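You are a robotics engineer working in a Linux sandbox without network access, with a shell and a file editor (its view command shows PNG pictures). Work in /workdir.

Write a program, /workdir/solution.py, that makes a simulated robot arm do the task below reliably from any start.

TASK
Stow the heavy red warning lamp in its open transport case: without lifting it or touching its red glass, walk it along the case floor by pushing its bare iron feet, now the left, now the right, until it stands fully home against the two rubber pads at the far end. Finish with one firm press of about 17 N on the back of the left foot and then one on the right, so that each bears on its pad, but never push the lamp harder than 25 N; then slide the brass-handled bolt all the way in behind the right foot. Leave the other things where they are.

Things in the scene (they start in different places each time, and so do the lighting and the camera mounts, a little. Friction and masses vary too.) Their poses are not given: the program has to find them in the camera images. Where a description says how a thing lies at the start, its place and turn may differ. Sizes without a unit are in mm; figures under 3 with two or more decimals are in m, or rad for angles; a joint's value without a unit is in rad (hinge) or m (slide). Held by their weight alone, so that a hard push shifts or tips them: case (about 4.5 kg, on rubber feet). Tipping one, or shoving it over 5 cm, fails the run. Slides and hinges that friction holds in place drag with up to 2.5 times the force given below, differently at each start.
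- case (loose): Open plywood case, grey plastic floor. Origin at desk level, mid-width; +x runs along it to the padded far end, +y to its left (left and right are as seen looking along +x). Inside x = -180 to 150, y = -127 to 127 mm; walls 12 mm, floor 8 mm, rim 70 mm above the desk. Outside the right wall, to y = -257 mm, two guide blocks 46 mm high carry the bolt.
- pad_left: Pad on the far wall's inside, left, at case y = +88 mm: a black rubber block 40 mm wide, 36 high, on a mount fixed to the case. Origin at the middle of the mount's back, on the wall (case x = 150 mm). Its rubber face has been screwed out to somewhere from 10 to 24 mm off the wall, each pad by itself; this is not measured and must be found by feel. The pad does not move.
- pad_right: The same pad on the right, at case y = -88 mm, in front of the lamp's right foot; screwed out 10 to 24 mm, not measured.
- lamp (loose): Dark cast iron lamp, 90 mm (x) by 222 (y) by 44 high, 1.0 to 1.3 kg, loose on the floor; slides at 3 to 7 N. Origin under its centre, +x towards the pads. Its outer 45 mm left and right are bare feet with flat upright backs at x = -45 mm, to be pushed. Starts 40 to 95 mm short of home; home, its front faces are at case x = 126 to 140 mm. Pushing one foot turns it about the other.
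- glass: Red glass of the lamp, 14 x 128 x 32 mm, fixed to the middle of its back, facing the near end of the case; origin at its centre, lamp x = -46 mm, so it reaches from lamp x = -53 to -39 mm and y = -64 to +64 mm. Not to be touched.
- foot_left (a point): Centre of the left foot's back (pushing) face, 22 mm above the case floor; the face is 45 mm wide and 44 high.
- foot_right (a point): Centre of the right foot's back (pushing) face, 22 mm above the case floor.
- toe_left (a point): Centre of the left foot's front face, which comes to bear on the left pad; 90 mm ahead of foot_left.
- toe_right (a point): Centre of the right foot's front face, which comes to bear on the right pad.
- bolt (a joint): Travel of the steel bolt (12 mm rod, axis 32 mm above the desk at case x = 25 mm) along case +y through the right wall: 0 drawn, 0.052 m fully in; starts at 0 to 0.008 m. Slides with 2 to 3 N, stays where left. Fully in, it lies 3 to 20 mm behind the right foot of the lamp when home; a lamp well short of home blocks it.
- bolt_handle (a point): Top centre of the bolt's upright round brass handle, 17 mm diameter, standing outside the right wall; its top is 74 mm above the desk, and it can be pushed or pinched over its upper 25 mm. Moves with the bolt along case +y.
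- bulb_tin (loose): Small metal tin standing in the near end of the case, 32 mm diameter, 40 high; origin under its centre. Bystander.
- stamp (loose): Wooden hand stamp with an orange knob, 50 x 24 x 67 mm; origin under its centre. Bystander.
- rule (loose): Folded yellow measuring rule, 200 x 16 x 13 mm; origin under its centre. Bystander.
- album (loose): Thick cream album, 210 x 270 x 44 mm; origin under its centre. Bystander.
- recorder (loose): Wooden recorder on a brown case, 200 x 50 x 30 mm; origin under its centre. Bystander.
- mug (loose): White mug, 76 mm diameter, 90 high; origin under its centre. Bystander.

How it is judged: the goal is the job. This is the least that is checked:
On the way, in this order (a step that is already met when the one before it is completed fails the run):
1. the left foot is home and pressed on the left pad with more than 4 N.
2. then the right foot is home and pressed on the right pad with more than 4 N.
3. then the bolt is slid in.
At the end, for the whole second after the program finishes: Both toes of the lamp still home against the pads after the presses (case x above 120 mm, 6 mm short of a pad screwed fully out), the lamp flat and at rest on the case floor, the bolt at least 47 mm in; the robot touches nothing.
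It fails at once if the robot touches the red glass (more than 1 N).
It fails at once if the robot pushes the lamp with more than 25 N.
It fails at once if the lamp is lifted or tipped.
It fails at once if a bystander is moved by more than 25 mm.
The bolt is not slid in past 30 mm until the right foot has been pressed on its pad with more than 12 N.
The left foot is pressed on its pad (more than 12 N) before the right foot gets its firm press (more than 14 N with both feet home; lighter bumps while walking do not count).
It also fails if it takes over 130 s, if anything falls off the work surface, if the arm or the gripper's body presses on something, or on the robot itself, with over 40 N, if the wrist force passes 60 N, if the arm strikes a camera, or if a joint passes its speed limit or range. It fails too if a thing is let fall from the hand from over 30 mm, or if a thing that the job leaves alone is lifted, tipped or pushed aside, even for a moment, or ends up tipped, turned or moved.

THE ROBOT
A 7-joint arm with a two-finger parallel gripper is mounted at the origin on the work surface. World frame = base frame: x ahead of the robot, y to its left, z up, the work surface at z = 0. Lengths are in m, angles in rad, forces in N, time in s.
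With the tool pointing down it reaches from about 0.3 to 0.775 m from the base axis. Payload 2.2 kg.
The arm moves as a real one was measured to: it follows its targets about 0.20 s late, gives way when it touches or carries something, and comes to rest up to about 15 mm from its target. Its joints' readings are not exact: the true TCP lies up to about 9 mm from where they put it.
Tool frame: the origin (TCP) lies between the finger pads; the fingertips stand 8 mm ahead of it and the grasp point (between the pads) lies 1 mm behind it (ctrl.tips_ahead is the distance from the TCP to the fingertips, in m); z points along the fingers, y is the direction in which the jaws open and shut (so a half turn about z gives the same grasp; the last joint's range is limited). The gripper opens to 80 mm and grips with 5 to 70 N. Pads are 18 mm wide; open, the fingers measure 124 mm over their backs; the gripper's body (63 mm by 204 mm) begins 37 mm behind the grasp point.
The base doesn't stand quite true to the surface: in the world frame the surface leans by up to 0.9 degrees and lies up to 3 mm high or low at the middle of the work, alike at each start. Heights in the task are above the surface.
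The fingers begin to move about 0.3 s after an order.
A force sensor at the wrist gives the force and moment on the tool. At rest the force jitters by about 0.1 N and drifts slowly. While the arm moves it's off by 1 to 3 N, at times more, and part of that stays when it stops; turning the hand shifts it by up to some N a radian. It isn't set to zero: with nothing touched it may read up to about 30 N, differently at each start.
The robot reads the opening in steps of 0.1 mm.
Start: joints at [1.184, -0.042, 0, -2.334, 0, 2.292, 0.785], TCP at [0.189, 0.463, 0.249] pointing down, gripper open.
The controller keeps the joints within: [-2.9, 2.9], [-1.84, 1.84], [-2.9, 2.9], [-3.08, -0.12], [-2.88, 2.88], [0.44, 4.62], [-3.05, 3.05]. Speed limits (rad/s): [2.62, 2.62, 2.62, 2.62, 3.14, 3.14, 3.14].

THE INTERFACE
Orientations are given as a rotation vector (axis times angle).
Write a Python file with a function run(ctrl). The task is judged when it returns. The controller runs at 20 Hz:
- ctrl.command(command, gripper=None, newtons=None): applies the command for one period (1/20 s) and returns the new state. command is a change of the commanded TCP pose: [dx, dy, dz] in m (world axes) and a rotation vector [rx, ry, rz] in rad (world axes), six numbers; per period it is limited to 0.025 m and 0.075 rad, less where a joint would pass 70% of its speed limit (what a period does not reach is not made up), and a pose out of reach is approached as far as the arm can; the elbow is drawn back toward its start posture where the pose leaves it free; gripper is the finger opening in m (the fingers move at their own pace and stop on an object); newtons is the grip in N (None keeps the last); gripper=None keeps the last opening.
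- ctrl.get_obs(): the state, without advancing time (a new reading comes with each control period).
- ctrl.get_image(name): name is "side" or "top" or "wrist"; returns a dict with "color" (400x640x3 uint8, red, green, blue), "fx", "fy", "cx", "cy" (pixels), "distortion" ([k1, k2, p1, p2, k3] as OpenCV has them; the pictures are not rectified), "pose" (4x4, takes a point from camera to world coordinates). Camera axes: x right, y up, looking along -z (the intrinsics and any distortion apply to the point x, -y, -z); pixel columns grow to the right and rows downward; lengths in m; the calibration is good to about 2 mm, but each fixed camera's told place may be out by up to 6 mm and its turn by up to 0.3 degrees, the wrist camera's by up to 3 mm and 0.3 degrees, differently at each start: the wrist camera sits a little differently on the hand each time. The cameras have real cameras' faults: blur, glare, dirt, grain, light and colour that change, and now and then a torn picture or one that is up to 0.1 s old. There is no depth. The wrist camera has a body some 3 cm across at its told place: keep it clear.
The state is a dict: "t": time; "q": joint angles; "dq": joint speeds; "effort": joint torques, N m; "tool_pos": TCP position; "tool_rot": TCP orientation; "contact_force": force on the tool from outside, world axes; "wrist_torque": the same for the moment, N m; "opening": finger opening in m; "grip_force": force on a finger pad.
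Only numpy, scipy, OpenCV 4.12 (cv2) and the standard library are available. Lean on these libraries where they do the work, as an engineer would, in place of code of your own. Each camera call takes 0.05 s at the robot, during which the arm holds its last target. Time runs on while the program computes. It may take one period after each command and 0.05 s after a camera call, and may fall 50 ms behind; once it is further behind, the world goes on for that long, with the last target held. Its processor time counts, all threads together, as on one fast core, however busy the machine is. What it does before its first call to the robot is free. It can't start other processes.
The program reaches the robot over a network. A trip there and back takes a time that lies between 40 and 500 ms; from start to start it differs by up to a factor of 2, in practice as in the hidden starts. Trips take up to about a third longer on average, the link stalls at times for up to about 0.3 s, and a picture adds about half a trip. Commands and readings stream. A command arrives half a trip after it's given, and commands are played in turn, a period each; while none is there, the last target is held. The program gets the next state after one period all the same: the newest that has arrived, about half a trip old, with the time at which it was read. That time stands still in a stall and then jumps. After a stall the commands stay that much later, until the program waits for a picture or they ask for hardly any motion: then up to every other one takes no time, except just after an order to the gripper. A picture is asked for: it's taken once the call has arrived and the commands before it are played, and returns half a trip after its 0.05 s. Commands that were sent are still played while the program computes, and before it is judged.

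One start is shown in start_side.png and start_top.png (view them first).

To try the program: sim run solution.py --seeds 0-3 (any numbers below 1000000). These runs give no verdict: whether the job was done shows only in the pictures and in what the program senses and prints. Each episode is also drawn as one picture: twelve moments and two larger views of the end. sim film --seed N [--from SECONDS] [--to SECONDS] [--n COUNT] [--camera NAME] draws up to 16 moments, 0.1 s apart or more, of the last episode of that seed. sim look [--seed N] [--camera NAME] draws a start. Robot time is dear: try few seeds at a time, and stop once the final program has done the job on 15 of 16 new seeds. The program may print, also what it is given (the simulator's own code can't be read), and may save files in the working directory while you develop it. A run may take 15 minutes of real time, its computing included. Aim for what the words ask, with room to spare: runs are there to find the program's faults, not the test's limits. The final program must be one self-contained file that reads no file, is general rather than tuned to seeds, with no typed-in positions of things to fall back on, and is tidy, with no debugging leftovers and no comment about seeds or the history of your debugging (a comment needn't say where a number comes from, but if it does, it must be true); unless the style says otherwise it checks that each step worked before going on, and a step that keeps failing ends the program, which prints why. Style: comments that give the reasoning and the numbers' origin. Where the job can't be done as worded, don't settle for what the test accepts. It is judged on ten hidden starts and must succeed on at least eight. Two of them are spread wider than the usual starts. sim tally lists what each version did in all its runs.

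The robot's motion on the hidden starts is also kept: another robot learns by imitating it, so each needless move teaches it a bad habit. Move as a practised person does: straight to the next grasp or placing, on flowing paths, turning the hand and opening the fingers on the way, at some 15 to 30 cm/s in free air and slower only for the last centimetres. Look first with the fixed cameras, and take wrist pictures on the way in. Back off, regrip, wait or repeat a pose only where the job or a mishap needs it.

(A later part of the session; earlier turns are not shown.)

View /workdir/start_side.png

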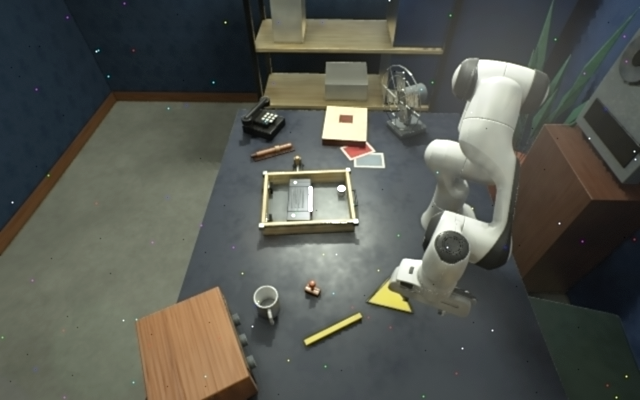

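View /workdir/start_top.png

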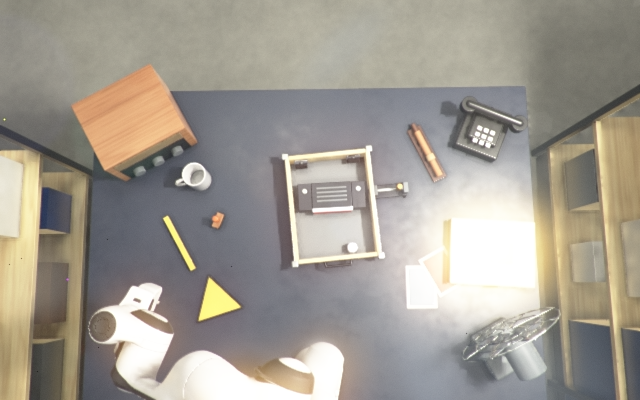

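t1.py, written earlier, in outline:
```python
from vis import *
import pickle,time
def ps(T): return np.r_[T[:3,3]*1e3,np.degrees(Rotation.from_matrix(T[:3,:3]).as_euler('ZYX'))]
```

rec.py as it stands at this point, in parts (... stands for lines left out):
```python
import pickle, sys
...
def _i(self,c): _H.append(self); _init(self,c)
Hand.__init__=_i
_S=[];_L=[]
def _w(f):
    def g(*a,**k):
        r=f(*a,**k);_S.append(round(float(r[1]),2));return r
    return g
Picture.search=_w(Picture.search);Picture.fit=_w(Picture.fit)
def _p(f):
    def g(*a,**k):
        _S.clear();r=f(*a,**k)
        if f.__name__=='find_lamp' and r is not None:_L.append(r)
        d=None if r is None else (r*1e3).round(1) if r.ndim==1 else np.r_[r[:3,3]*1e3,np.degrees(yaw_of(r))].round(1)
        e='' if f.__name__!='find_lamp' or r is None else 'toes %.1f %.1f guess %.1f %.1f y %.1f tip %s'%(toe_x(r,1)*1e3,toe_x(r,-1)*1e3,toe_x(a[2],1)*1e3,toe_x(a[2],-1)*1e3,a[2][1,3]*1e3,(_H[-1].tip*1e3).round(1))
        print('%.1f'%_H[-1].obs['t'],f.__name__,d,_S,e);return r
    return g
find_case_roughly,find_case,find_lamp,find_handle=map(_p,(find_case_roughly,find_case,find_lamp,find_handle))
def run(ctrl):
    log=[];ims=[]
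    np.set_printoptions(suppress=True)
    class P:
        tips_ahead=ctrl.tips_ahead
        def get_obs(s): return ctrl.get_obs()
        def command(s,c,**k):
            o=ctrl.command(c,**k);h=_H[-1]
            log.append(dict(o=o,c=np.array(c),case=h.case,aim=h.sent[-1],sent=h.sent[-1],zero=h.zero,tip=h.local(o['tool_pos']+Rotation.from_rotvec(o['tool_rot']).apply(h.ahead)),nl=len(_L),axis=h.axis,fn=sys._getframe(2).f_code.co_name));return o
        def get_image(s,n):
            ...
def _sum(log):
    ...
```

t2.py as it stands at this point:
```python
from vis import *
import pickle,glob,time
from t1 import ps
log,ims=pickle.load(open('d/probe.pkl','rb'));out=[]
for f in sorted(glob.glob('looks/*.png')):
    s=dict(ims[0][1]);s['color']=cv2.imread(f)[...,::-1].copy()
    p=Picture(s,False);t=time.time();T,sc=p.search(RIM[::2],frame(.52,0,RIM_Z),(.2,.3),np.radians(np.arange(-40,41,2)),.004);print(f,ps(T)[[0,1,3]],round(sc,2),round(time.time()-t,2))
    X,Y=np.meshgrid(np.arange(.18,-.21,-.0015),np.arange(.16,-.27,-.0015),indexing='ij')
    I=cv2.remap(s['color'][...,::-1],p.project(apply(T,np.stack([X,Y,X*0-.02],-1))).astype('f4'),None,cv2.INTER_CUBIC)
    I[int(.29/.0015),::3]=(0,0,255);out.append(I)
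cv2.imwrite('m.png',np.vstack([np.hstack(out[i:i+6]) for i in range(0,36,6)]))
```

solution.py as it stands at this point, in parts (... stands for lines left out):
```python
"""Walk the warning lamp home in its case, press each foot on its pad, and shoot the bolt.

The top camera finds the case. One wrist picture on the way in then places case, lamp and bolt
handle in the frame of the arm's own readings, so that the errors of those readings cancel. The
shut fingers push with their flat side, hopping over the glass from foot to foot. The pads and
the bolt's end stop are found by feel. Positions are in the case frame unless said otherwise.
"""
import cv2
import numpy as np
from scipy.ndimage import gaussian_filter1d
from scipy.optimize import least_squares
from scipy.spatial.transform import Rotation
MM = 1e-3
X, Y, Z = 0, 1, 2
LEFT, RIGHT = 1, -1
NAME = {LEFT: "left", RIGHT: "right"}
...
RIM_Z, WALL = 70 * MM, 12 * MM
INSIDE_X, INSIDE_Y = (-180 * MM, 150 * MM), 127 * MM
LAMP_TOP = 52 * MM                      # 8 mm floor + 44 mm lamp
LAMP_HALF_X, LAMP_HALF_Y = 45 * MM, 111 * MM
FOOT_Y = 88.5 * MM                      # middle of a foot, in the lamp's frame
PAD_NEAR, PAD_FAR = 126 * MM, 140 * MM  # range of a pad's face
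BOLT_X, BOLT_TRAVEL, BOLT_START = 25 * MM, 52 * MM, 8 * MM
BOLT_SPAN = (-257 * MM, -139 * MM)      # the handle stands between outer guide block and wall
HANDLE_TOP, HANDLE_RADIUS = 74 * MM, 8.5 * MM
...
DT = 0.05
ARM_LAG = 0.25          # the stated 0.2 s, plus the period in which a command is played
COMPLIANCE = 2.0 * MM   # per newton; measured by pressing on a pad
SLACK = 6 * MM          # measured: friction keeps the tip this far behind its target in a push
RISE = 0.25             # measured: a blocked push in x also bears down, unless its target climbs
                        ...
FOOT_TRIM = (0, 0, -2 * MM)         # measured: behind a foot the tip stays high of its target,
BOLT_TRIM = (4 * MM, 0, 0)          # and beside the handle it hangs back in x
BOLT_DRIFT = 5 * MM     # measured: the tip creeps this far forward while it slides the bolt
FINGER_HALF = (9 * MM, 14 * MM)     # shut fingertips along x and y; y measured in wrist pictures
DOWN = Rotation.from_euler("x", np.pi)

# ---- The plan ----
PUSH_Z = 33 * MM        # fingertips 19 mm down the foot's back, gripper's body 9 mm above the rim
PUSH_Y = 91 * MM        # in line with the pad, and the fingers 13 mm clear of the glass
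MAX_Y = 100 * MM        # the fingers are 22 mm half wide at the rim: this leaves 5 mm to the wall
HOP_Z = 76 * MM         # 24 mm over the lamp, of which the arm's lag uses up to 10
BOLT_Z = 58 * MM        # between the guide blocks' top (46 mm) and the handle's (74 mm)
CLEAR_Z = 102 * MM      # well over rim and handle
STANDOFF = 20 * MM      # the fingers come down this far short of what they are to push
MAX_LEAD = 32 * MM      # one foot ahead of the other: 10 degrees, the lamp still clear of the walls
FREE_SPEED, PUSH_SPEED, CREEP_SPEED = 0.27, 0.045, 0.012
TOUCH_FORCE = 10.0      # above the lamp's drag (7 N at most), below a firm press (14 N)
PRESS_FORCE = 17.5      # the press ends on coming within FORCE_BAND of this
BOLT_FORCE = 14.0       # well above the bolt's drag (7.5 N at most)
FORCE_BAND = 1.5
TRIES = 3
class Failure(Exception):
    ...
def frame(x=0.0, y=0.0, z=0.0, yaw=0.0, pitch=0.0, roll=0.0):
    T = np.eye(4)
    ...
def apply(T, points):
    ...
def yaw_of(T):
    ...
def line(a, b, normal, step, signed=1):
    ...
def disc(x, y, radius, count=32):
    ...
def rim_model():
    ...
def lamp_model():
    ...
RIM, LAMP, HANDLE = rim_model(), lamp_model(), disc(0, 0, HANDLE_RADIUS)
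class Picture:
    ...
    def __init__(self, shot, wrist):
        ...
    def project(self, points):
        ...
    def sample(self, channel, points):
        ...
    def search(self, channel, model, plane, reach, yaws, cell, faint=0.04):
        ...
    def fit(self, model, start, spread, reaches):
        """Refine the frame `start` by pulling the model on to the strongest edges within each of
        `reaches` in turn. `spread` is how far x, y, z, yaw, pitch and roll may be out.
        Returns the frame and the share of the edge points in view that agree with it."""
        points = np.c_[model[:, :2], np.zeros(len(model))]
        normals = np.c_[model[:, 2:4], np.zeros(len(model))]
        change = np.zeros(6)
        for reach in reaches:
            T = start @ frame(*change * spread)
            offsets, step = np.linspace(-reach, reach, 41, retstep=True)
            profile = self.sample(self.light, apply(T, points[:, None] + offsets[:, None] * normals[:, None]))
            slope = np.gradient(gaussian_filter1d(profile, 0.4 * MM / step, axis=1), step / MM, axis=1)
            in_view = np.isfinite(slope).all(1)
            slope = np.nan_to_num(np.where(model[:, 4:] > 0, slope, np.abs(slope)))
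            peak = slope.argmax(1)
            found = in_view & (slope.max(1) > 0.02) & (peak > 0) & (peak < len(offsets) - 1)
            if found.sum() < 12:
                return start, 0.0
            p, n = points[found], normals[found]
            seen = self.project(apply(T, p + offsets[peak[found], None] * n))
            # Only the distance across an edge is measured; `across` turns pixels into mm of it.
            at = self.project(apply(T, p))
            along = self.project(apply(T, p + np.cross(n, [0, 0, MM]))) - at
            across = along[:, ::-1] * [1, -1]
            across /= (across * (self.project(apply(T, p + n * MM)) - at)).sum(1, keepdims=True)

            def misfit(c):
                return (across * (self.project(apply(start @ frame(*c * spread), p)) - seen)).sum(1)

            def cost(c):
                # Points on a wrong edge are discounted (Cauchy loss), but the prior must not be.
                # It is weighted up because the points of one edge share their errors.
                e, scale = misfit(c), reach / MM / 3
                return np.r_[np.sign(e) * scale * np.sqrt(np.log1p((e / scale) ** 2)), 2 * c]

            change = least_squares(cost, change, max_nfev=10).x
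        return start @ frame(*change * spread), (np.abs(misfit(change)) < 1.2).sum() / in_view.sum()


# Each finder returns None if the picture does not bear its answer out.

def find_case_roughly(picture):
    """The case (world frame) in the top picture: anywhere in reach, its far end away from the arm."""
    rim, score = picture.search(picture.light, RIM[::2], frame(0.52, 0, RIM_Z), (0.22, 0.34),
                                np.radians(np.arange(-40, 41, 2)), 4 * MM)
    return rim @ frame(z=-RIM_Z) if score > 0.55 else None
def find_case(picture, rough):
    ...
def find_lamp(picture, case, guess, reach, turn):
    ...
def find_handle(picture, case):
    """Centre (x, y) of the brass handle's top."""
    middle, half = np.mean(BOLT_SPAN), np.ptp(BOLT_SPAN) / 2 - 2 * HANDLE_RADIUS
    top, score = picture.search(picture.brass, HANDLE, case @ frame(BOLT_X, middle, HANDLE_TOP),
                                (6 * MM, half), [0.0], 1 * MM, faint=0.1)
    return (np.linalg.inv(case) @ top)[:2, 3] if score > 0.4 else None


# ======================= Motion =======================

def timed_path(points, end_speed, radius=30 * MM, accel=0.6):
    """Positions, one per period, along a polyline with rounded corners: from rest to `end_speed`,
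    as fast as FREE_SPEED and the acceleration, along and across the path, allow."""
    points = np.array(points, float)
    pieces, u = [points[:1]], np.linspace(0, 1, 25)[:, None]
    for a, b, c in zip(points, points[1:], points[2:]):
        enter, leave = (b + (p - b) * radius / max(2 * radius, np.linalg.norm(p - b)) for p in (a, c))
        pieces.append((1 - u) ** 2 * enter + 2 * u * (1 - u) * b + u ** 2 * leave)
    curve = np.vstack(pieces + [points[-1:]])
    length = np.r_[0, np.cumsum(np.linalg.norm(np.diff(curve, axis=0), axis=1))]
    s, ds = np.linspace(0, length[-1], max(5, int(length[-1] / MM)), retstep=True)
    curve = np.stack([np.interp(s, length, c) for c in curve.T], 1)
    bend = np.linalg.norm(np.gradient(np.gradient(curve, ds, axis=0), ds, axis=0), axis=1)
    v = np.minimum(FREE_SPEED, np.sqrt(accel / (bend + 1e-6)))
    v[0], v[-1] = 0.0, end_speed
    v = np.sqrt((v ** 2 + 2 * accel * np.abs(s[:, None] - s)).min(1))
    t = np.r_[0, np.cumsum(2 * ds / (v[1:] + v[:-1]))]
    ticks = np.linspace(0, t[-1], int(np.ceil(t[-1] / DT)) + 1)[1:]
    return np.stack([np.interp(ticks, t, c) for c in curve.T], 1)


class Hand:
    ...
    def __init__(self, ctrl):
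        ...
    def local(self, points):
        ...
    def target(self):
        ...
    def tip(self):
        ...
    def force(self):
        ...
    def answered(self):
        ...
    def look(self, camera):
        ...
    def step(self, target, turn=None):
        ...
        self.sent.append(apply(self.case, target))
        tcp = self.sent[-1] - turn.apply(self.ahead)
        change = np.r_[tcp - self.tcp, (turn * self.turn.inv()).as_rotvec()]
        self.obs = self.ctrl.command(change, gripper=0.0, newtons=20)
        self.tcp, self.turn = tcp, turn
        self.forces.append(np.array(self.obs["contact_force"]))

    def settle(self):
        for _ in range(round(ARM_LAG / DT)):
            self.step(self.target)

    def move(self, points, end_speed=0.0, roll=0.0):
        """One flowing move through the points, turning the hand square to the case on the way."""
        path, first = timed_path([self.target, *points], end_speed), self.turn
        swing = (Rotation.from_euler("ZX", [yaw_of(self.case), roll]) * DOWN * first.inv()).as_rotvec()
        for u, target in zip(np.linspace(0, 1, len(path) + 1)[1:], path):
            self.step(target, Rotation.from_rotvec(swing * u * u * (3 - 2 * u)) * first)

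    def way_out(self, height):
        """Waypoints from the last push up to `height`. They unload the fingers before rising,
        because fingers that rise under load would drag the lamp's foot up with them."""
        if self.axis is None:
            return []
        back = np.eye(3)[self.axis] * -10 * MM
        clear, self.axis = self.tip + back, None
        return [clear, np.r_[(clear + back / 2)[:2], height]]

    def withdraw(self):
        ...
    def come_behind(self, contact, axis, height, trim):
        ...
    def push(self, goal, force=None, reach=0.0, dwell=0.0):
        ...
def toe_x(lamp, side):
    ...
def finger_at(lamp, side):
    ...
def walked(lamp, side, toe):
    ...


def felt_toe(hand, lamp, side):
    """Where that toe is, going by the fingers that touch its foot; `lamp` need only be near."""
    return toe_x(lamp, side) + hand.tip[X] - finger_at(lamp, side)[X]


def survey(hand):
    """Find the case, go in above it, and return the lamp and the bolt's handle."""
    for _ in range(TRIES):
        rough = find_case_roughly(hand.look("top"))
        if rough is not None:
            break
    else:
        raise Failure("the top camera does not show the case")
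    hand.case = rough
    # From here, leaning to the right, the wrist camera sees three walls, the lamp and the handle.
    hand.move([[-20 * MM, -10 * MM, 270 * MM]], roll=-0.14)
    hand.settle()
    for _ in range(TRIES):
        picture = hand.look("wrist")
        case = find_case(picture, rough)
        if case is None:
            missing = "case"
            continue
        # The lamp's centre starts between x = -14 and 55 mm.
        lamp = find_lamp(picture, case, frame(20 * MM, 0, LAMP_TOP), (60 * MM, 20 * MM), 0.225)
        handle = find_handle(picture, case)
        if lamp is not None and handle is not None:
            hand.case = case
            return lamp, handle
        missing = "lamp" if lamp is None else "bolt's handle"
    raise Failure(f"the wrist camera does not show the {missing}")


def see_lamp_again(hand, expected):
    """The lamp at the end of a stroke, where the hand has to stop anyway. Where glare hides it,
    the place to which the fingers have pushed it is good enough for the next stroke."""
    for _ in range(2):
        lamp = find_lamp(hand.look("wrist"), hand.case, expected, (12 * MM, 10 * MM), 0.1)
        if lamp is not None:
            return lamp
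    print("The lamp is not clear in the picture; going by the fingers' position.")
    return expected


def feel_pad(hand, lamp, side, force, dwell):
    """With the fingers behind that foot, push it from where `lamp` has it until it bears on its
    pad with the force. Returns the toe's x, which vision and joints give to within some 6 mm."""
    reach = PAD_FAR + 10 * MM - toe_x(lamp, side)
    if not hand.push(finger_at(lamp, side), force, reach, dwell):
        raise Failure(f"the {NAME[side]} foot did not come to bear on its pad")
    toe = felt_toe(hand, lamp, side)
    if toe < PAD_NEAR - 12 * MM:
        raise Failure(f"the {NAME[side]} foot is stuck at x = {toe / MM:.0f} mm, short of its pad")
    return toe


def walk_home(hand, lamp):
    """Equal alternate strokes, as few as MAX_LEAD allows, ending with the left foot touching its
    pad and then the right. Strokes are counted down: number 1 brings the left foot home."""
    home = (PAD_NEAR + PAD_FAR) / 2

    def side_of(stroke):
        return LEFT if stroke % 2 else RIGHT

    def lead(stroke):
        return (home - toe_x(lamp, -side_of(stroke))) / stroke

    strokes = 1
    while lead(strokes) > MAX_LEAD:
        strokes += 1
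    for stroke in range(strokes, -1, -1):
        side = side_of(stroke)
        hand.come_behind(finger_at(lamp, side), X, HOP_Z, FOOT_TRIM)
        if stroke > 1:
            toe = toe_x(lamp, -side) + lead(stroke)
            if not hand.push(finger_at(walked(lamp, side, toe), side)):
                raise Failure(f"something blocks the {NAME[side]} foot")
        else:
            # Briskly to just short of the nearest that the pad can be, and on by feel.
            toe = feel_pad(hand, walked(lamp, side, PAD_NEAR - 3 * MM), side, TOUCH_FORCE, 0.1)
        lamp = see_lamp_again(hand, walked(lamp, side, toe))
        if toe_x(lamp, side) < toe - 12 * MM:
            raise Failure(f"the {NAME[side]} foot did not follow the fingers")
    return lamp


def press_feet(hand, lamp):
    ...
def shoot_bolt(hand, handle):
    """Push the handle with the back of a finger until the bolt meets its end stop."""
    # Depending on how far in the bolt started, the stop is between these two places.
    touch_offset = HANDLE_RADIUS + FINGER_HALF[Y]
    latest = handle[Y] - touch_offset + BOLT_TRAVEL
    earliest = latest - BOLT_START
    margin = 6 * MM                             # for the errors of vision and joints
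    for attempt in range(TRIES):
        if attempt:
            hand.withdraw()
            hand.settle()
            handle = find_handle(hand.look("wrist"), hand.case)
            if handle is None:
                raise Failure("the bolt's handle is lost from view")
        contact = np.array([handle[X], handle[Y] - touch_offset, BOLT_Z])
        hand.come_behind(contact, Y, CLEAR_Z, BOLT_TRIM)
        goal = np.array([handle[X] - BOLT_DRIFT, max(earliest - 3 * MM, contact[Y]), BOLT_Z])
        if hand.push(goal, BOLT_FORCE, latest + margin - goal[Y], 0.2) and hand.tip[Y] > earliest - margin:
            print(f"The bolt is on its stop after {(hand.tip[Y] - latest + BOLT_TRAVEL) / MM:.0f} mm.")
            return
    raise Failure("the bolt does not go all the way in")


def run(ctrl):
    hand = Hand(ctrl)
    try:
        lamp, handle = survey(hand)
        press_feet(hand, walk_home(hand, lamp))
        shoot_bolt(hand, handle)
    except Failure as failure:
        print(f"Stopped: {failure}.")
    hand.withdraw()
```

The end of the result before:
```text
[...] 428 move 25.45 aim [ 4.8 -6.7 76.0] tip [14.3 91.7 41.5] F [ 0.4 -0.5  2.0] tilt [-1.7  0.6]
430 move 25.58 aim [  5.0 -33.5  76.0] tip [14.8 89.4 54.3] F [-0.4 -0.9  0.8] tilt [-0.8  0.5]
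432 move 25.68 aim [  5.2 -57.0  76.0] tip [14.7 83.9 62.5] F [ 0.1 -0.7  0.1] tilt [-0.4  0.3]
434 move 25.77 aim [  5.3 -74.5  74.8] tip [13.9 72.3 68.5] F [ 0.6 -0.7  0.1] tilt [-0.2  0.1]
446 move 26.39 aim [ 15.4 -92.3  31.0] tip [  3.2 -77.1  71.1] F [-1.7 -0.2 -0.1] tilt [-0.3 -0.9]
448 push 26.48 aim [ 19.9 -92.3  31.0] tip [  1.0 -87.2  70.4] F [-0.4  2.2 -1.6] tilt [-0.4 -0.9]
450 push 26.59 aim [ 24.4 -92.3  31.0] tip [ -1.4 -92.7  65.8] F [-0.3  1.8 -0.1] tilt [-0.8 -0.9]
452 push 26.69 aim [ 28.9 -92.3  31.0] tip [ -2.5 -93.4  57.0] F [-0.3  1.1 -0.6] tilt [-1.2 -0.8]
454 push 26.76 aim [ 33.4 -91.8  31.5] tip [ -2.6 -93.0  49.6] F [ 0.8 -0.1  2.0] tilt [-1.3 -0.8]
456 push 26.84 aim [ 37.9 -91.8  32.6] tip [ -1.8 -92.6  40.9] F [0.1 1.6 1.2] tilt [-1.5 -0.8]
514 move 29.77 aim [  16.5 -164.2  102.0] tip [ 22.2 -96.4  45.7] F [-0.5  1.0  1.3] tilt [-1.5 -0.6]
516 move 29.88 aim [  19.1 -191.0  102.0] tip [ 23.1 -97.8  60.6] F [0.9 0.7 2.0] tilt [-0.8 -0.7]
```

```bash
cd /workdir; cat > t4.py <<'E'
from solution import *
import pickle
log,ims=pickle.load(open('d/run_32405_3056.pkl','rb'))
_L=[frame(x*MM,y*MM,.052,np.radians(a)) for x,y,a in[(25.3,1.2,4.3),(32.9,4.6,-5.7),(51.8,3.3,2.8),(68.6,.5,-3.1),(76.3,.5,2.3),(83.2,0,1.6)]]
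g=[]
for i,l in enumerate(log):
        if l['nl'] and abs(l['tip'][1])<.13:
            A=_L[l['nl']-1];B=_L[min(l['nl'],len(_L)-1)];side=np.sign(l['tip'][1]);u=0
            if l['tip'][2]<.04 and abs(toe_x(B,side)-toe_x(A,side))>.012:
                u=np.clip((l['tip'][0]-finger_at(A,side)[0])/(finger_at(B,side)[0]-finger_at(A,side)[0]),0,1)
            L=frame(*(A[:3,3]*(1-u)+B[:3,3]*u),yaw_of(A)*(1-u)+yaw_of(B)*u);p=apply(np.linalg.inv(L),l['tip'])
            g.append((round(1e3*np.linalg.norm(np.maximum([-.053-p[0]-.009,abs(p[1])-.078,p[2]-.002],0)),1),i,l['nl'],round(u,2),(p*1e3).round(1),(l['tip']*1e3).round(1)))
for x in sorted(g,key=lambda x:x[0])[:14]:print(x)
E
python3 t4.py
```

```text
(np.float64(5.3), 128, 2, 0, array([-51.7,  83.3,   2.9]), array([-10.3,  92.6,  54.9]))
(np.float64(6.2), 129, 2, 0, array([-52.2,  80.3,   7.7]), array([-11. ,  89.7,  59.7]))
(np.float64(7.0), 127, 2, 0, array([-51.4,  85. ,  -2.4]), array([-9.8, 94.3, 49.6]))
(np.float64(8.1), 124, 2, 0, array([-50.2,  86.1, -17.3]), array([-8.5, 95.3, 34.7]))
(np.float64(8.1), 125, 2, 0, array([-50.5,  86.1, -15.9]), array([-8.8, 95.3, 36.1]))
(np.float64(8.1), 126, 2, 0, array([-50.9,  86.1, -12.3]), array([-9.2, 95.3, 39.7]))
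(np.float64(8.2), 123, 2, 0, array([-49.7,  86.2, -19.1]), array([-8. , 95.3, 32.9]))
(np.float64(8.3), 122, 2, 0, array([-49.4,  86.3, -19.5]), array([-7.7, 95.4, 32.5]))
(np.float64(8.7), 121, 2, 0, array([-47.8,  86.7, -19. ]), array([-6.1, 95.7, 33. ]))
(np.float64(8.9), 106, 2, 0, array([-47. ,  86.9, -18.4]), array([-5.2, 95.8, 33.6]))
(np.float64(8.9), 119, 2, 0, array([-47.2,  86.9, -18.6]), array([-5.4, 95.8, 33.4]))
(np.float64(8.9), 120, 2, 0, array([-47.3,  86.9, -18.7]), array([-5.5, 95.8, 33.3]))
(np.float64(9.0), 107, 2, 0, array([-46.8,  87. , -18.4]), array([-5. , 95.8, 33.6]))
(np.float64(9.0), 108, 2, 0, array([-46.8,  87. , -18.4]), array([-5. , 95.8, 33.6]))
```

```bash
cd /workdir; python3 - <<'E'
import pickle,cv2,numpy as np,glob
rows=[]
for f in ['32405_3056','32267_5397','29878_2296','29681_2989']:
    log,ims=pickle.load(open(f'd/run_{f}.pkl','rb'));rows.append(np.hstack([cv2.resize(i[1]['color'][...,::-1],None,fx=.75,fy=.75) for i in ims[2:6]]))
cv2.imwrite('m.png',np.vstack(rows))
E
```

View /workdir/m.png

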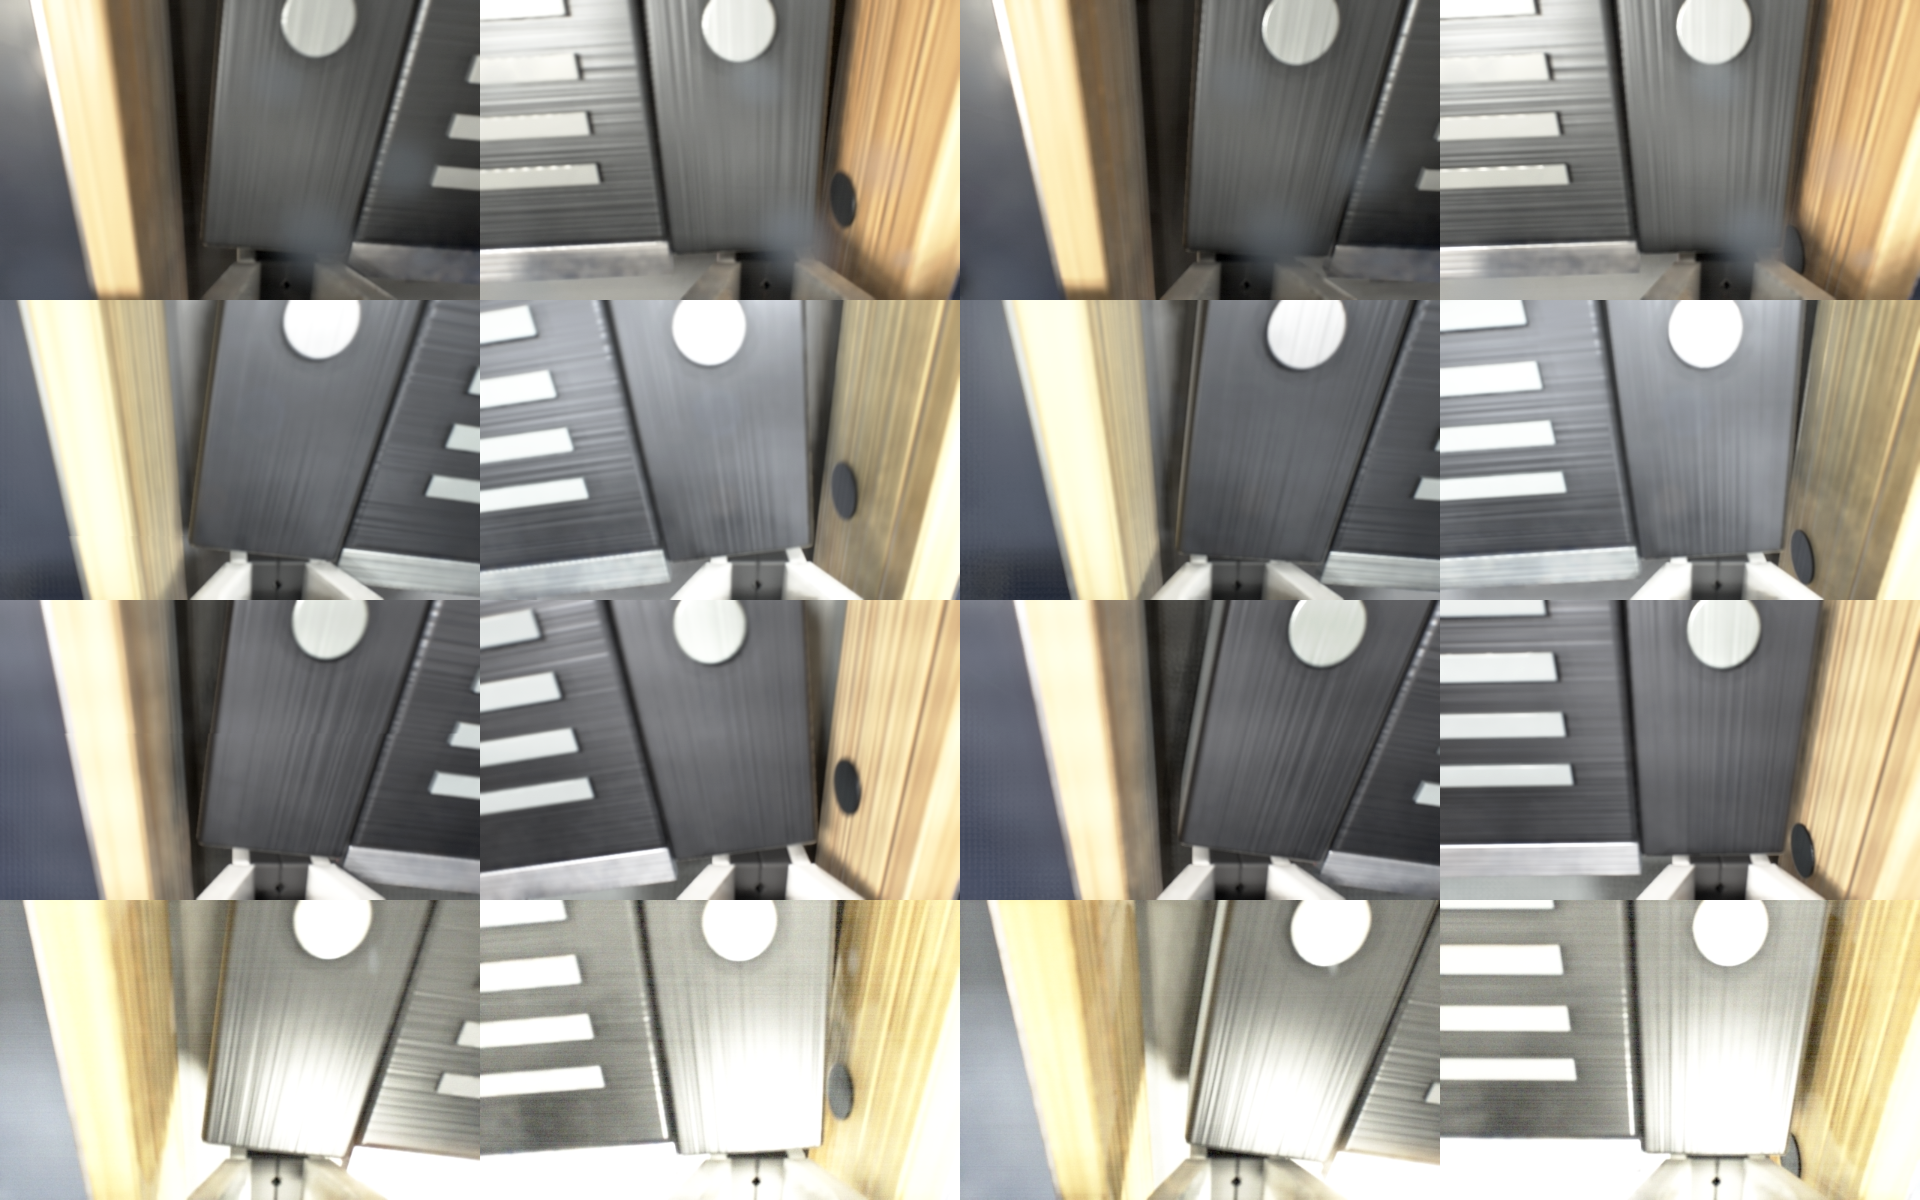

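```bash
cd /workdir; cat > t5.py <<'E'
from solution import *
import pickle,glob,time
from t1 import ps
np.set_printoptions(precision=1,suppress=True,linewidth=200)
def top(s):
    t=time.time();p=Picture(s,False);C=find_case_roughly(p)
    rim,sh=p.fit(RIM,C@frame(z=RIM_Z),[.01,.01,.002,.05,.002,.002],[.008,.006]);C=rim@frame(z=-RIM_Z)
    L,sc=p.search(p.light,LAMP,C@frame(.02,0,LAMP_TOP),(.06,.02),np.arange(-.225,.23,.025),.002)
    L0=np.linalg.inv(C)@L
    L,s2=p.fit(LAMP,L,[.01,.01,.001,.05,.001,.001],[.005])
    H,s3=p.search(p.brass,HANDLE,C@frame(.025,-.198,.074),(.006,.042),[0],.0015,faint=.1)
    return C,np.linalg.inv(C)@L,(np.linalg.inv(C)@H)[:2,3]*1e3,np.array([sh,sc,s2,s3,time.time()-t])*100,L0
for f in sorted(glob.glob('d/run*')):
    log,ims=pickle.load(open(f,'rb'));C,L,H,q,L0=top(ims[0][1])
    p=Picture(ims[1][1],True);C2=find_case(p,ims[1][4]);L2=find_lamp(p,C2,frame(.02,0,LAMP_TOP),(.06,.02),.225)
    print(ps(C2)[:4]-ps(C)[:4],ps(L0)[[0,1,3]],ps(L)[[0,1,3]],ps(L2)[[0,1,3]],H,find_handle(p,C2)*1e3,q)
for f in sorted(glob.glob('looks/*.png'))+['start_top.png','pics/look_1.png','pics/look_6.png']:
    s=dict(ims[0][1]);s['color']=cv2.imread(f)[...,::-1].copy();C,L,H,q,L0=top(s);print(f,ps(L0)[[0,1,3]],ps(L)[[0,1,3]],H,q)
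E
python3 t5.py
```

```text
[ 8.9 -7.8  3.  -0.5] [22.   2.  -5.7] [21.3  1.6 -5. ] [18.5  2.3 -4.9] [  25. -222.] [  22. -221.] [52.7 73.7 59.5 82.9 65.5]
[14.3 -9.7  7.3 -0.6] [12.  0. -0.] [12.7 -1.4 -0.6] [11.3 -0.9 -0.8] [  25. -222.] [  22. -191.] [35.6 69.5 58.6 81.7 52.4]
[10.4  2.2  2.8 -0.7] [20.  0. -0.] [20.2  0.5 -1.2] [18.8  1.1 -1.1] [  26.5 -220.5] [  24. -222.] [68.6 70.5 47.6 75.7 62. ]
[ 7.1 -8.6  4.5 -0.4] [ 8.   4.  -2.9] [ 8.7  3.9 -2.4] [ 6.1  3.5 -2.5] [  25.  -217.5] [  22. -218.] [39.4 65.8 46.4 79.4 54.1]
[14.2  0.7  3.  -0.4] [16.   4.  -4.3] [16.8  3.4 -4.5] [14.6  2.7 -4.7] [  25. -222.] [  24. -222.] [43.6 69.9 58.6 70.4 45.7]
[10.2 -1.3  5.3 -0.5] [28.  -0.   4.3] [28.6  1.1  4.6] [25.3  1.2  4.3] [  25.  -223.5] [  22. -222.] [47.  72.3 70.2 80.  49.1]
looks/100.png [16. -0. -0.] [16.9 -0.2  1.5] [  28. -225.] [30.7 68.6 41.1 80.9 47.3]
looks/101.png [12.  6. -0.] [12.   4.9 -1.2] [  23.5 -222. ] [44.3 67.3 44.9 76.4 43.9]
looks/102.png [24.  2. -0.] [23.9  1.6  0.4] [  23.5 -220.5] [40.5 71.7 48.5 78.5 45.5]
looks/103.png [28.  -4.   1.4] [28.3 -5.3  1.5] [  25.  -223.5] [38.3 70.2 49.7 79.1 42.8]
looks/104.png [14.   6.  -1.4] [14.4  4.9 -1.1] [  25. -219.] [24.2 71.5 51.8 80.1 42.7]
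looks/105.png [16. -4. -0.] [15.8 -4.4  0.7] [  26.5 -222. ] [33.  68.  48.2 77.  43.4]
looks/106.png [32.  -6.  -2.9] [32.7 -6.4 -3.3] [  25.  -220.5] [39.4 74.2 53.6 78.1 55.8]
looks/107.png [ 8.  -4.  -1.4] [ 8.9 -2.4 -1. ] [  26.5 -222. ] [52.7 70.1 42.6 71.6 48.9]
looks/108.png [22. -6. -0.] [22.6 -6.3 -0.6] [  25.  -223.5] [47.7 65.8 46.4 76.6 45.7]
looks/109.png [10. -2. -0.] [10.4 -2.2 -1. ] [  25. -225.] [22.  71.2 46.7 76.2 39.7]
looks/110.png [32.   6.  -2.9] [31.9  6.  -2.5] [  25.  -217.5] [30.3 70.9 52.4 77.5 40.3]
looks/111.png [26.  -6.   5.7] [26.  -4.7  4.8] [  25. -222.] [54.9 70.9 50.  74.6 40.9]
looks/112.png [ 6.   0.  -2.9] [ 6.   0.1 -2.6] [  25.  -220.5] [25.  72.4 57.1 71.2 49.7]
looks/113.png [16.  4. -0.] [15.5  4.2 -0.9] [  25. -225.] [40.5 69.5 49.4 70.9 48.9]
looks/114.png [22.  2. -0.] [21.9  1.5  0.1] [  25.  -220.5] [31.4 74.7 49.4 77.6 48.3]
looks/115.png [20.  -4.   2.9] [20.1 -4.2  1.9] [  26.5 -219. ] [64.4 58.7 43.2 75.  42.9]
looks/116.png [20. -2. -0.] [19.8 -1.4  0.4] [  26.5 -223.5] [19.7 64.1 44.6 65.1 46.1]
looks/117.png [20.   0.  -1.4] [19.1 -1.  -1.1] [  26.5 -225. ] [32.6 73.9 54.2 82.5 44.4]
looks/118.png [18.  -6.   4.3] [18.2 -6.   4. ] [  25.  -220.5] [22.3 67.4 47.6 74.9 48.6]
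looks/119.png [20.  -2.  -1.4] [20.6 -2.4 -0.7] [  25. -225.] [23.9 68.4 42.3 70.3 53.3]
looks/120.png [22.  0. -0.] [21.   0.3 -0.8] [  26.5 -222. ] [40.2 69.1 42.6 79.5 54.2]
looks/121.png [20.   2.  -1.4] [20.8  2.6 -1.5] [  25.  -220.5] [45.8 66.4 41.7 76.7 52.2]
looks/122.png [28.  -2.  -4.3] [28.2 -2.3 -4.7] [  25.  -223.5] [34.1 73.9 53.6 80.2 42.6]
looks/123.png [ 8.   4.  -2.9] [ 8.6  3.5 -2.5] [  25. -219.] [42.  64.8 47.9 78.9 43.5]
looks/124.png [24.   6.   1.4] [23.2  6.1  1.3] [  25.  -217.5] [31.1 67.5 45.8 80.  41.8]
looks/125.png [6.  2.  2.9] [6.3 3.1 3.6] [  26.5 -225. ] [45.1 61.8 45.5 67.4 40.4]
looks/126.png [16.   4.  -4.3] [16.4  2.8 -4.5] [  25.  -223.5] [44.3 70.5 54.5 70.6 41.5]
looks/127.png [14.  -0.   2.9] [13.1  1.   3.2] [  26.5 -217.5] [64.4 62.6 57.7 76.9 40.3]
looks/128.png [6.  0.  2.9] [ 5.6 -0.1  3.7] [  26.5 -219. ] [41.7 68.4 43.8 72.4 44.1]
looks/129.png [32.  0. -0.] [32.5 -0.7  0.8] [  26.5 -223.5] [28.8 70.7 50.3 72.  50.2]
looks/130.png [26. -2. -0.] [26.6 -0.8 -0. ] [  26.5 -222. ] [38.6 73.  56.  80.1 50.7]
looks/131.png [ 6.  8. -0.] [5.3 5.5 0.8] [  26.5 -219. ] [39.8 73.6 54.8 74.9 45.6]
looks/132.png [28.   0.   4.3] [28.7  1.   4.6] [  25.  -223.5] [45.8 72.7 65.8 79.6 66.1]
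looks/133.png [22. -6. -0.] [22.5 -6.4  0.8] [  26.5 -228. ] [30.7 69.9 42.9 80.  46.7]
looks/134.png [12.   6.   2.9] [12.5  5.9  1.9] [  25.  -223.5] [31.8 69.5 50.3 81.7 46.3]
looks/135.png [10. -6. -0.] [10.  -6.  -0.3] [  25.  -226.5] [33.7 77.1 54.2 78.7 59.9]
start_top.png [22.  -2.  -2.9] [21.2 -1.6 -2.7] [  25.  -226.5] [31.8 64.4 47.  56.9 58.5]
pics/look_1.png [12.   2.  -1.4] [12.8  1.6 -1.3] [  26.5 -219. ] [50.8 62.2 37.2 67.2 63.5]
pics/look_6.png [26.  -2.   2.9] [26.9 -1.6  2.7] [  25. -216.] [39.4 67.2 41.7 83.7 61.9]
```

```bash
cd /workdir; python3 - <<'E'
s=open('solution.py').read()
def rep(a,b):
    global s
    assert s.count(a)==1,a
    s=s.replace(a,b)
def span(a,b,new):
    global s
    i=s.index(a);j=s.index(b,i);s=s[:i]+new+s[j:]
span("The top camera finds the case.",'"""\nimport','''The top camera gives the case and, within it, the lamp and the bolt's handle. One wrist picture
of the lamp on the way in ties that layout to the arm's own readings, whose errors then cancel.
The shut fingers push with their flat side, hopping over the glass from foot to foot. The pads
and the bolt's end stop are found by feel. Positions are in the case frame unless said otherwise.
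''')
rep("gaussian_filter1d(profile, 0.4 * MM / step, axis=1)","gaussian_filter1d(profile, 4, axis=1)")
span("# Each finder returns None","# ======================= Motion",'''def read_layout(picture):
    """From the top picture: the case (world frame), the frame of the lamp's top, the handle's
    (x, y), and how well the worst of them matched, as a share of its usual score."""
    # The case may be anywhere in reach, its far end away from the arm.
    rim, rim_score = picture.search(picture.light, RIM[::2], frame(0.52, 0, RIM_Z), (0.22, 0.34),
                                    np.radians(np.arange(-40, 41, 2)), 4 * MM)
    rim, _ = picture.fit(RIM, rim, [0.01, 0.01, 0.002, 0.05, 0.002, 0.002], [8 * MM, 6 * MM])
    case = rim @ frame(z=-RIM_Z)
    # 40 to 95 mm short of home puts the lamp's centre between x = -14 and 55 mm.
    top, lamp_score = picture.search(picture.light, LAMP, case @ frame(20 * MM, 0, LAMP_TOP),
                                     (60 * MM, 20 * MM), np.radians(np.arange(-15, 15.1, 1.5)), 2 * MM)
    top, _ = picture.fit(LAMP, top, [0.01, 0.01, 0.001, 0.05, 0.001, 0.001], [5 * MM])
    handle, handle_score = find_handle(picture, case)
    # The usual scores are those of clear pictures.
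    return case, on_floor(case, top), handle, min(rim_score / 0.95, lamp_score / 0.7, handle_score / 0.75)


def find_handle(picture, case):
    """Centre (x, y) of the brass handle's top, and its score."""
    middle, half = np.mean(BOLT_SPAN), np.ptp(BOLT_SPAN) / 2 - 2 * HANDLE_RADIUS
    top, score = picture.search(picture.brass, HANDLE, case @ frame(BOLT_X, middle, HANDLE_TOP),
                                (6 * MM, half), [0.0], 1.5 * MM, faint=0.1)
    return (np.linalg.inv(case) @ top)[:2, 3], score


def find_lamp(picture, guess, reach, turn, heights=(0.0,)):
    """The lamp's top in a wrist picture, within +-reach and +-turn of `guess` and at one of
    `heights` above it (world frames). None if the picture does not bear the best match out."""
    matches = [picture.search(picture.light, LAMP, guess @ frame(z=height), (reach, reach),
                              np.arange(-turn, turn + 0.01, 0.025), 1.25 * MM) for height in heights]
    start, _ = max(matches, key=lambda match: match[1])
    top, share = picture.fit(LAMP, start, [0.01, 0.01, 0.005, 0.05, 0.003, 0.003], [3 * MM, 2 * MM])
    return top if share > 0.6 and np.linalg.norm(top[:3, 3] - start[:3, 3]) < 10 * MM else None


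def on_floor(case, top):
    """The lamp's top (world frame) in the case frame, standing flat."""
    lamp = np.linalg.inv(case) @ top
    return frame(lamp[X, 3], lamp[Y, 3], LAMP_TOP, yaw_of(lamp))


''')
span("def survey(hand)","def feel_pad",'''def survey(hand):
    """Find the case, and return the lamp and the bolt's handle. A poor picture is taken again."""
    layouts = []
    for _ in range(TRIES):
        layouts.append(read_layout(hand.look("top")))
        if layouts[-1][-1] > 0.8:
            break
    hand.case, lamp, handle, match = max(layouts, key=lambda layout: layout[-1])
    if match < 0.5:
        raise Failure("the top camera does not show the case with its lamp and bolt")
    return lamp, handle


def go_in(hand, lamp, side):
    """Fly in towards that foot and shift the case frame so that the lamp is where the wrist
    camera sees it. The errors of top camera and joints add up to some 20 mm; those of the joints
    change with height, hence a picture from low down."""
    # From here the camera, 72 mm ahead of the fingers, sees that foot and all the ribs.
    hand.move([np.r_[apply(lamp, [-35 * MM, side * 55 * MM - 10 * MM, 0])[:2], LOOK_Z]])
    hand.settle(0.35)
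    for _ in range(TRIES):
        top = find_lamp(hand.look("wrist"), hand.case @ lamp, 28 * MM, 0.025, np.arange(-12, 13, 6) * MM)
        if top is not None:
            hand.case = frame(*top[:3, 3], yaw_of(top)) @ np.linalg.inv(lamp)
            return
    raise Failure("the wrist camera does not show the lamp")


def see_lamp_again(hand, expected):
    """The lamp at the end of a stroke, where the hand has to stop anyway. Where glare hides it,
    the place to which the fingers have pushed it is good enough for the next stroke."""
    for _ in range(2):
        top = find_lamp(hand.look("wrist"), hand.case @ expected, 12 * MM, 0.1)
        if top is not None:
            return on_floor(hand.case, top)
    print("The lamp is not clear in the picture; going by the fingers' position.")
    return expected


''')
rep("    for stroke in range(strokes, -1, -1):","    go_in(hand, lamp, side_of(strokes))\n    for stroke in range(strokes, -1, -1):")
rep('''foot")
        else:''','''foot")
            hand.settle(ARM_LAG)
        else:''')
rep("PAD_NEAR - 3 * MM), side","PAD_NEAR - 4 * MM), side")
rep("toe < PAD_NEAR - 12 * MM","toe < PAD_NEAR - 14 * MM")
rep('''    def settle(self):
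        for _ in range(round(ARM_LAG / DT)):''','''    def settle(self, seconds):
        """Let the arm catch up with its target: a picture may be 0.1 s old."""
        for _ in range(round(seconds / DT)):''')
rep("end_speed=0.0, roll=0.0","end_speed=0.0")
rep('Rotation.from_euler("ZX", [yaw_of(self.case), roll])','Rotation.from_euler("z", yaw_of(self.case))')
rep('''            hand.settle()
            handle = find_handle(hand.look("wrist"), hand.case)
            if handle is None:''','''            hand.settle(0.35)
            handle, score = find_handle(hand.look("wrist"), hand.case)
            if score < 0.4:''')
rep("* -10 * MM\n        clear","* -16 * MM      # of which friction swallows about half\n        clear")
rep("radius=30 * MM","radius=25 * MM")
rep("HOP_Z = 76 * MM         # 24 mm","HOP_Z = 78 * MM         # 26 mm")
rep("STANDOFF = 20","LOOK_Z = 110 * MM       # clear of the rim even with the top camera's error in height\nSTANDOFF = 20")
open('solution.py','w').write(s)

s=open('rec.py').read()
span("def _p(f)","def run(ctrl)",'''def _p(f):
    def g(*a,**k):
        _S.clear();r=f(*a,**k);h=_H[-1];n=f.__name__
        d=lambda r:np.r_[r[:3,3]*1e3,np.degrees(yaw_of(r))].round(1)
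        if n=='read_layout': _L[:]=[r[1]];e=(d(r[0]),d(r[1]),(r[2]*1e3).round(1),round(float(r[3]),2))
        elif n=='go_in': e=(d(h.case),)
        elif n=='see_lamp_again':
            _L.append(r);p=apply(np.linalg.inv(r),h.tip)*1e3
            e=(d(r)[[0,1,3]],'toes %.1f %.1f guess %.1f %.1f y %.1f'%(toe_x(r,1)*1e3,toe_x(r,-1)*1e3,toe_x(a[1],1)*1e3,toe_x(a[1],-1)*1e3,a[1][1,3]*1e3),'tip in lamp',p.round(1),'F',h.force.round(1))
        print('%.1f'%h.obs['t'],n[:4],*e,_S[:]);return r
    return g
read_layout,go_in,see_lamp_again=map(_p,(read_layout,go_in,see_lamp_again))
''')
span("        _run(P())","    finally",'''        _run(P());h=_H[-1];h.settle(.3);print('handle at end',find_handle(h.look('wrist'),h.case))
''')
rep("CHECK=1\n","")
open('rec.py','w').write(s)
E
cat > t5.py <<'E'
from solution import *
import pickle,glob
from t1 import ps
log,ims=pickle.load(open('d/probe.pkl','rb'));q=[]
for f in sorted(glob.glob('looks/*.png'))+['start_top.png','pics/look_1.png','pics/look_6.png']:
    s=dict(ims[0][1]);s['color']=cv2.imread(f)[...,::-1].copy();C,L,H,m=read_layout(Picture(s,False));q.append([*ps(L)[[0,1,3]],*H*1e3,m*100])
print(np.array(q).T)
E
python3 t5.py; cat solution.py rec.py > dbg.py; sim run dbg.py --seeds 3-5
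```

```text
[[  14.4   11.9   23.8   28.5   14.8   15.8   32.6    8.7   22.5    9.6
    32.    25.6    5.8   15.3   21.8   19.9   18.9   19.2   17.7   19.9
    20.4   20.8   28.3    8.8   23.1    6.3   16.6   13.1    5.5   30.2
    26.4    5.    28.7   21.9   12.3    9.7   21.1   12.5   26.7]
 [  -0.3    4.8    1.5   -5.3    2.8   -3.8   -5.3   -2.8   -5.2   -4.1
     4.2   -4.3   -0.     4.2    2.1   -3.7    0.3   -2.3   -5.1   -3.5
    -0.1    2.7   -1.6    3.8    4.9    3.6    2.9    1.3    0.2   -2.5
    -0.8    5.     1.5   -5.2    4.4   -5.4   -1.1    1.5   -2.1]
 [   1.3   -1.2    0.6    1.3   -1.1    0.8   -3.2   -0.4   -0.5   -0.9
    -2.2    4.8   -2.7   -1.     0.1    1.8    0.6   -1.2    4.2   -0.4
    -0.8   -1.2   -4.6   -2.5    1.1    3.5   -4.5    3.3    3.6    0.9
    -0.1    0.7    4.6    0.8    2.    -0.2   -2.5   -1.2    2.8]
 [  25.    23.5   23.5   25.    25.    25.    25.    25.    25.    25.
    25.    25.    23.5   23.5   25.    25.    26.5   25.    23.5   25.
    26.5   25.    25.    25.    25.    25.    25.    26.5   26.5   25.
    25.    25.    25.    25.    25.    25.    25.    25.    25. ]
 [-223.5 -220.5 -219.  -222.  -219.  -220.5 -217.5 -222.  -222.  -225.
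  -217.5 -220.5 -220.5 -223.5 -219.  -219.  -220.5 -225.  -219.  -225.
  -220.5 -219.  -222.  -217.5 -217.5 -223.5 -222.  -217.5 -217.5 -222.
  -220.5 -217.5 -222.  -225.  -223.5 -225.  -225.  -217.5 -216. ]
 [ 101.6   96.5  101.   100.8  100.5   96.3  102.7   95.7   94.6  100.8
    99.8   99.5   95.    94.6  102.6   84.5   86.6  102.7   96.    93.4
    99.7   94.9  101.9   91.7   94.7   88.5   94.1   89.4   96.5   95.9
   101.7   96.3  100.6  101.3  100.8  101.8   76.1   89.2   93.3]]
seed 3: ran (41.64 s, 0.36 s of it while the program computed)
  peaks (forces smoothed over 0.04 s; joint_speed as a share of its limit): {'wrist_N': 17.25, 'joint_speed': 0.2}
  printed:
    0.4 read [507.7 -42.2   2.9   2. ] [ 6.1 -1.9 52.  -3.6] [  23.5 -222. ] 1.0 [0.97, 0.41, 0.7, 0.48, 0.77]
    4.1 go_i [515.8 -38.6   9.    1.6] [0.5, 0.61, 0.67, 0.7, 0.63, 0.96]
    6.9 see_ [ 13.9  -0.2 -10.4] toes 74.1 42.2 guess 74.6 45.4 y 0.0 tip in lamp [-56.   88.6 -17.8] F [ 2.1 -0.2 -1.2] [0.13, 0.92]
    11.7 see_ [41.   1.3 11.4] toes 67.6 102.7 guess 74.1 103.6 y 0.0 tip in lamp [-55.8 -88.7 -18.3] F [ 2.1  0.6 -0.1] [0.23, 0.97]
    17.6 see_ [ 67.6  -1.4 -10.4] toes 127.8 95.9 guess 127.0 102.7 y 0.0 tip in lamp [-57.   87.9 -17.5] F [ 9.3 -1.8 -1.6] [0.12, 1.0]
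    23.1 see_ [82.3 -0.6  0.9] toes 125.9 128.7 guess 127.8 128.5 y 0.0 tip in lamp [-54.7 -89.5 -17.4] F [ 9.1  0.3 -1.2] [0.23, 0.99]
    Pressed the left foot with 17.1 N, toe at x = 130 mm.
    Pressed the right foot with 17.4 N, toe at x = 129 mm.
    The bolt is on its stop after 46 mm.
    handle at end (array([ 0.0265, -0.1785]), np.float32(0.93252796))
    glass gap 8.6 zmin 31.5 |y|max 98.5 xmin -81 Fxmax 17.6 Fz loaded -6.6..0.8 |Fy| 2.1
    bolt x [25. 28. 27. 27. 27. 27. 27.] z 55.1..55.7 F [ 3.3 13.7  1.6] [-2.  -0.6 -2.5]
    /workdir/d/run_32268_5631.pkl trips [0.38 0.39 0.43 0.36 0.4  0.36]
seed 4: ran (34.89 s, 0.27 s of it while the program computed)
  peaks (forces smoothed over 0.04 s; joint_speed as a share of its limit): {'wrist_N': 17.24, 'joint_speed': 0.2}
  printed:
    0.3 read [505.6  59.4   0.8  -9.8] [20.9 -1.9 52.  -3.5] [  25.  -220.5] 1.0 [0.96, 0.55, 0.7, 0.51, 0.75]
    3.7 go_i [517.2  55.4   5.7  -9.5] [0.49, 0.57, 0.58, 0.61, 0.53, 0.9]
    6.9 see_ [39.1  2.8 11.4] toes 65.6 100.8 guess 71.2 102.1 y 0.0 tip in lamp [-56.7 -91.  -18.3] F [ 2.4  0.8 -1.4] [0.22, 0.92]
    12.5 see_ [ 64.4  -2.2 -10.3] toes 124.5 92.8 guess 124.1 100.8 y 0.0 tip in lamp [-57.   89.4 -18. ] F [ 8.9  0.8 -1.7] [0.12, 1.0]
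    17.5 see_ [78.3 -0.8  0.7] toes 122.3 124.3 guess 124.5 123.4 y 0.0 tip in lamp [-55.1 -90.4 -17.6] F [ 9.1  0.8 -2.1] [0.24, 1.0]
    Pressed the left foot with 17.2 N, toe at x = 127 mm.
    Pressed the right foot with 17.1 N, toe at x = 124 mm.
    The bolt is on its stop after 46 mm.
    handle at end (array([ 0.0265, -0.177 ]), np.float32(0.9040712))
    glass gap 8.8 zmin 31.3 |y|max 97.7 xmin -63 Fxmax 17.4 Fz loaded -6.5..-0.1 |Fy| 1.7
    bolt x [24. 27. 27. 27. 27. 27. 26.] z 56.4..56.7 F [ 3.5 13.6  1.2] [-0.2 -0.5 -3.7]
    /workdir/d/run_31261_5325.pkl trips [0.25 0.33 0.25 0.26 0.26]
seed 5: ran (37.87 s, 0.51 s of it while the program computed)
  peaks (forces smoothed over 0.04 s; joint_speed as a share of its limit): {'wrist_N': 17.46, 'joint_speed': 0.2}
  printed:
    0.3 read [501.  -70.7   0.   -1.2] [26.8 -1.9 52.   2.9] [  25. -216.] 0.96 [0.97, 0.39, 0.67, 0.43, 0.84]
    3.9 go_i [510.7 -75.4   6.2  -1.6] [0.47, 0.6, 0.64, 0.65, 0.57, 0.9]
    6.8 see_ [39.7  0.9 -8. ] toes 96.6 72.0 guess 95.1 76.2 y 0.0 tip in lamp [-57.9  88.5 -17.8] F [ 2.2 -0.2 -0.5] [0.12, 0.94]
    10.8 see_ [59.4  0.7  7.4] toes 92.6 115.5 guess 96.6 114.8 y 0.0 tip in lamp [-56.6 -89.3 -18.4] F [ 3.   0.  -0.8] [0.17, 1.0]
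    15.8 see_ [79.4 -2.4 -7.2] toes 135.1 112.9 guess 132.1 115.5 y 0.0 tip in lamp [-58.3  89.2 -17.7] F [ 9.2 -0.3 -0.8] [0.12, 1.0]
    20.6 see_ [85.  -4.1 -2. ] toes 133.1 126.8 guess 135.1 125.1 y 0.0 tip in lamp [-56.3 -89.7 -17.5] F [ 9.3  0.1 -1.5] [0.2, 1.0]
    Pressed the left foot with 17.0 N, toe at x = 134 mm.
    Pressed the right foot with 17.2 N, toe at x = 126 mm.
    The bolt is on its stop after 44 mm.
    handle at end (array([ 0.0265, -0.1755]), np.float32(0.95010686))
    glass gap 10.0 zmin 31.5 |y|max 101.0 xmin -56 Fxmax 17.4 Fz loaded -5.5..0.8 |Fy| 3.0
    bolt x [25. 26. 26. 26. 26. 26. 26. 25.] z 56.1..56.6 F [ 3.9 13.9  2.7] [-1.9 -1.6 -1.6]
    /workdir/d/run_29979_4507.pkl trips [0.27 0.27 0.26 0.34 0.28 0.26]
seed 3 drawn, picture: /workdir/pics/film_11_3.png
seed 4 drawn, picture: /workdir/pics/film_11_4.png
seed 5 drawn, picture: /workdir/pics/film_11_5.png
3 run
```

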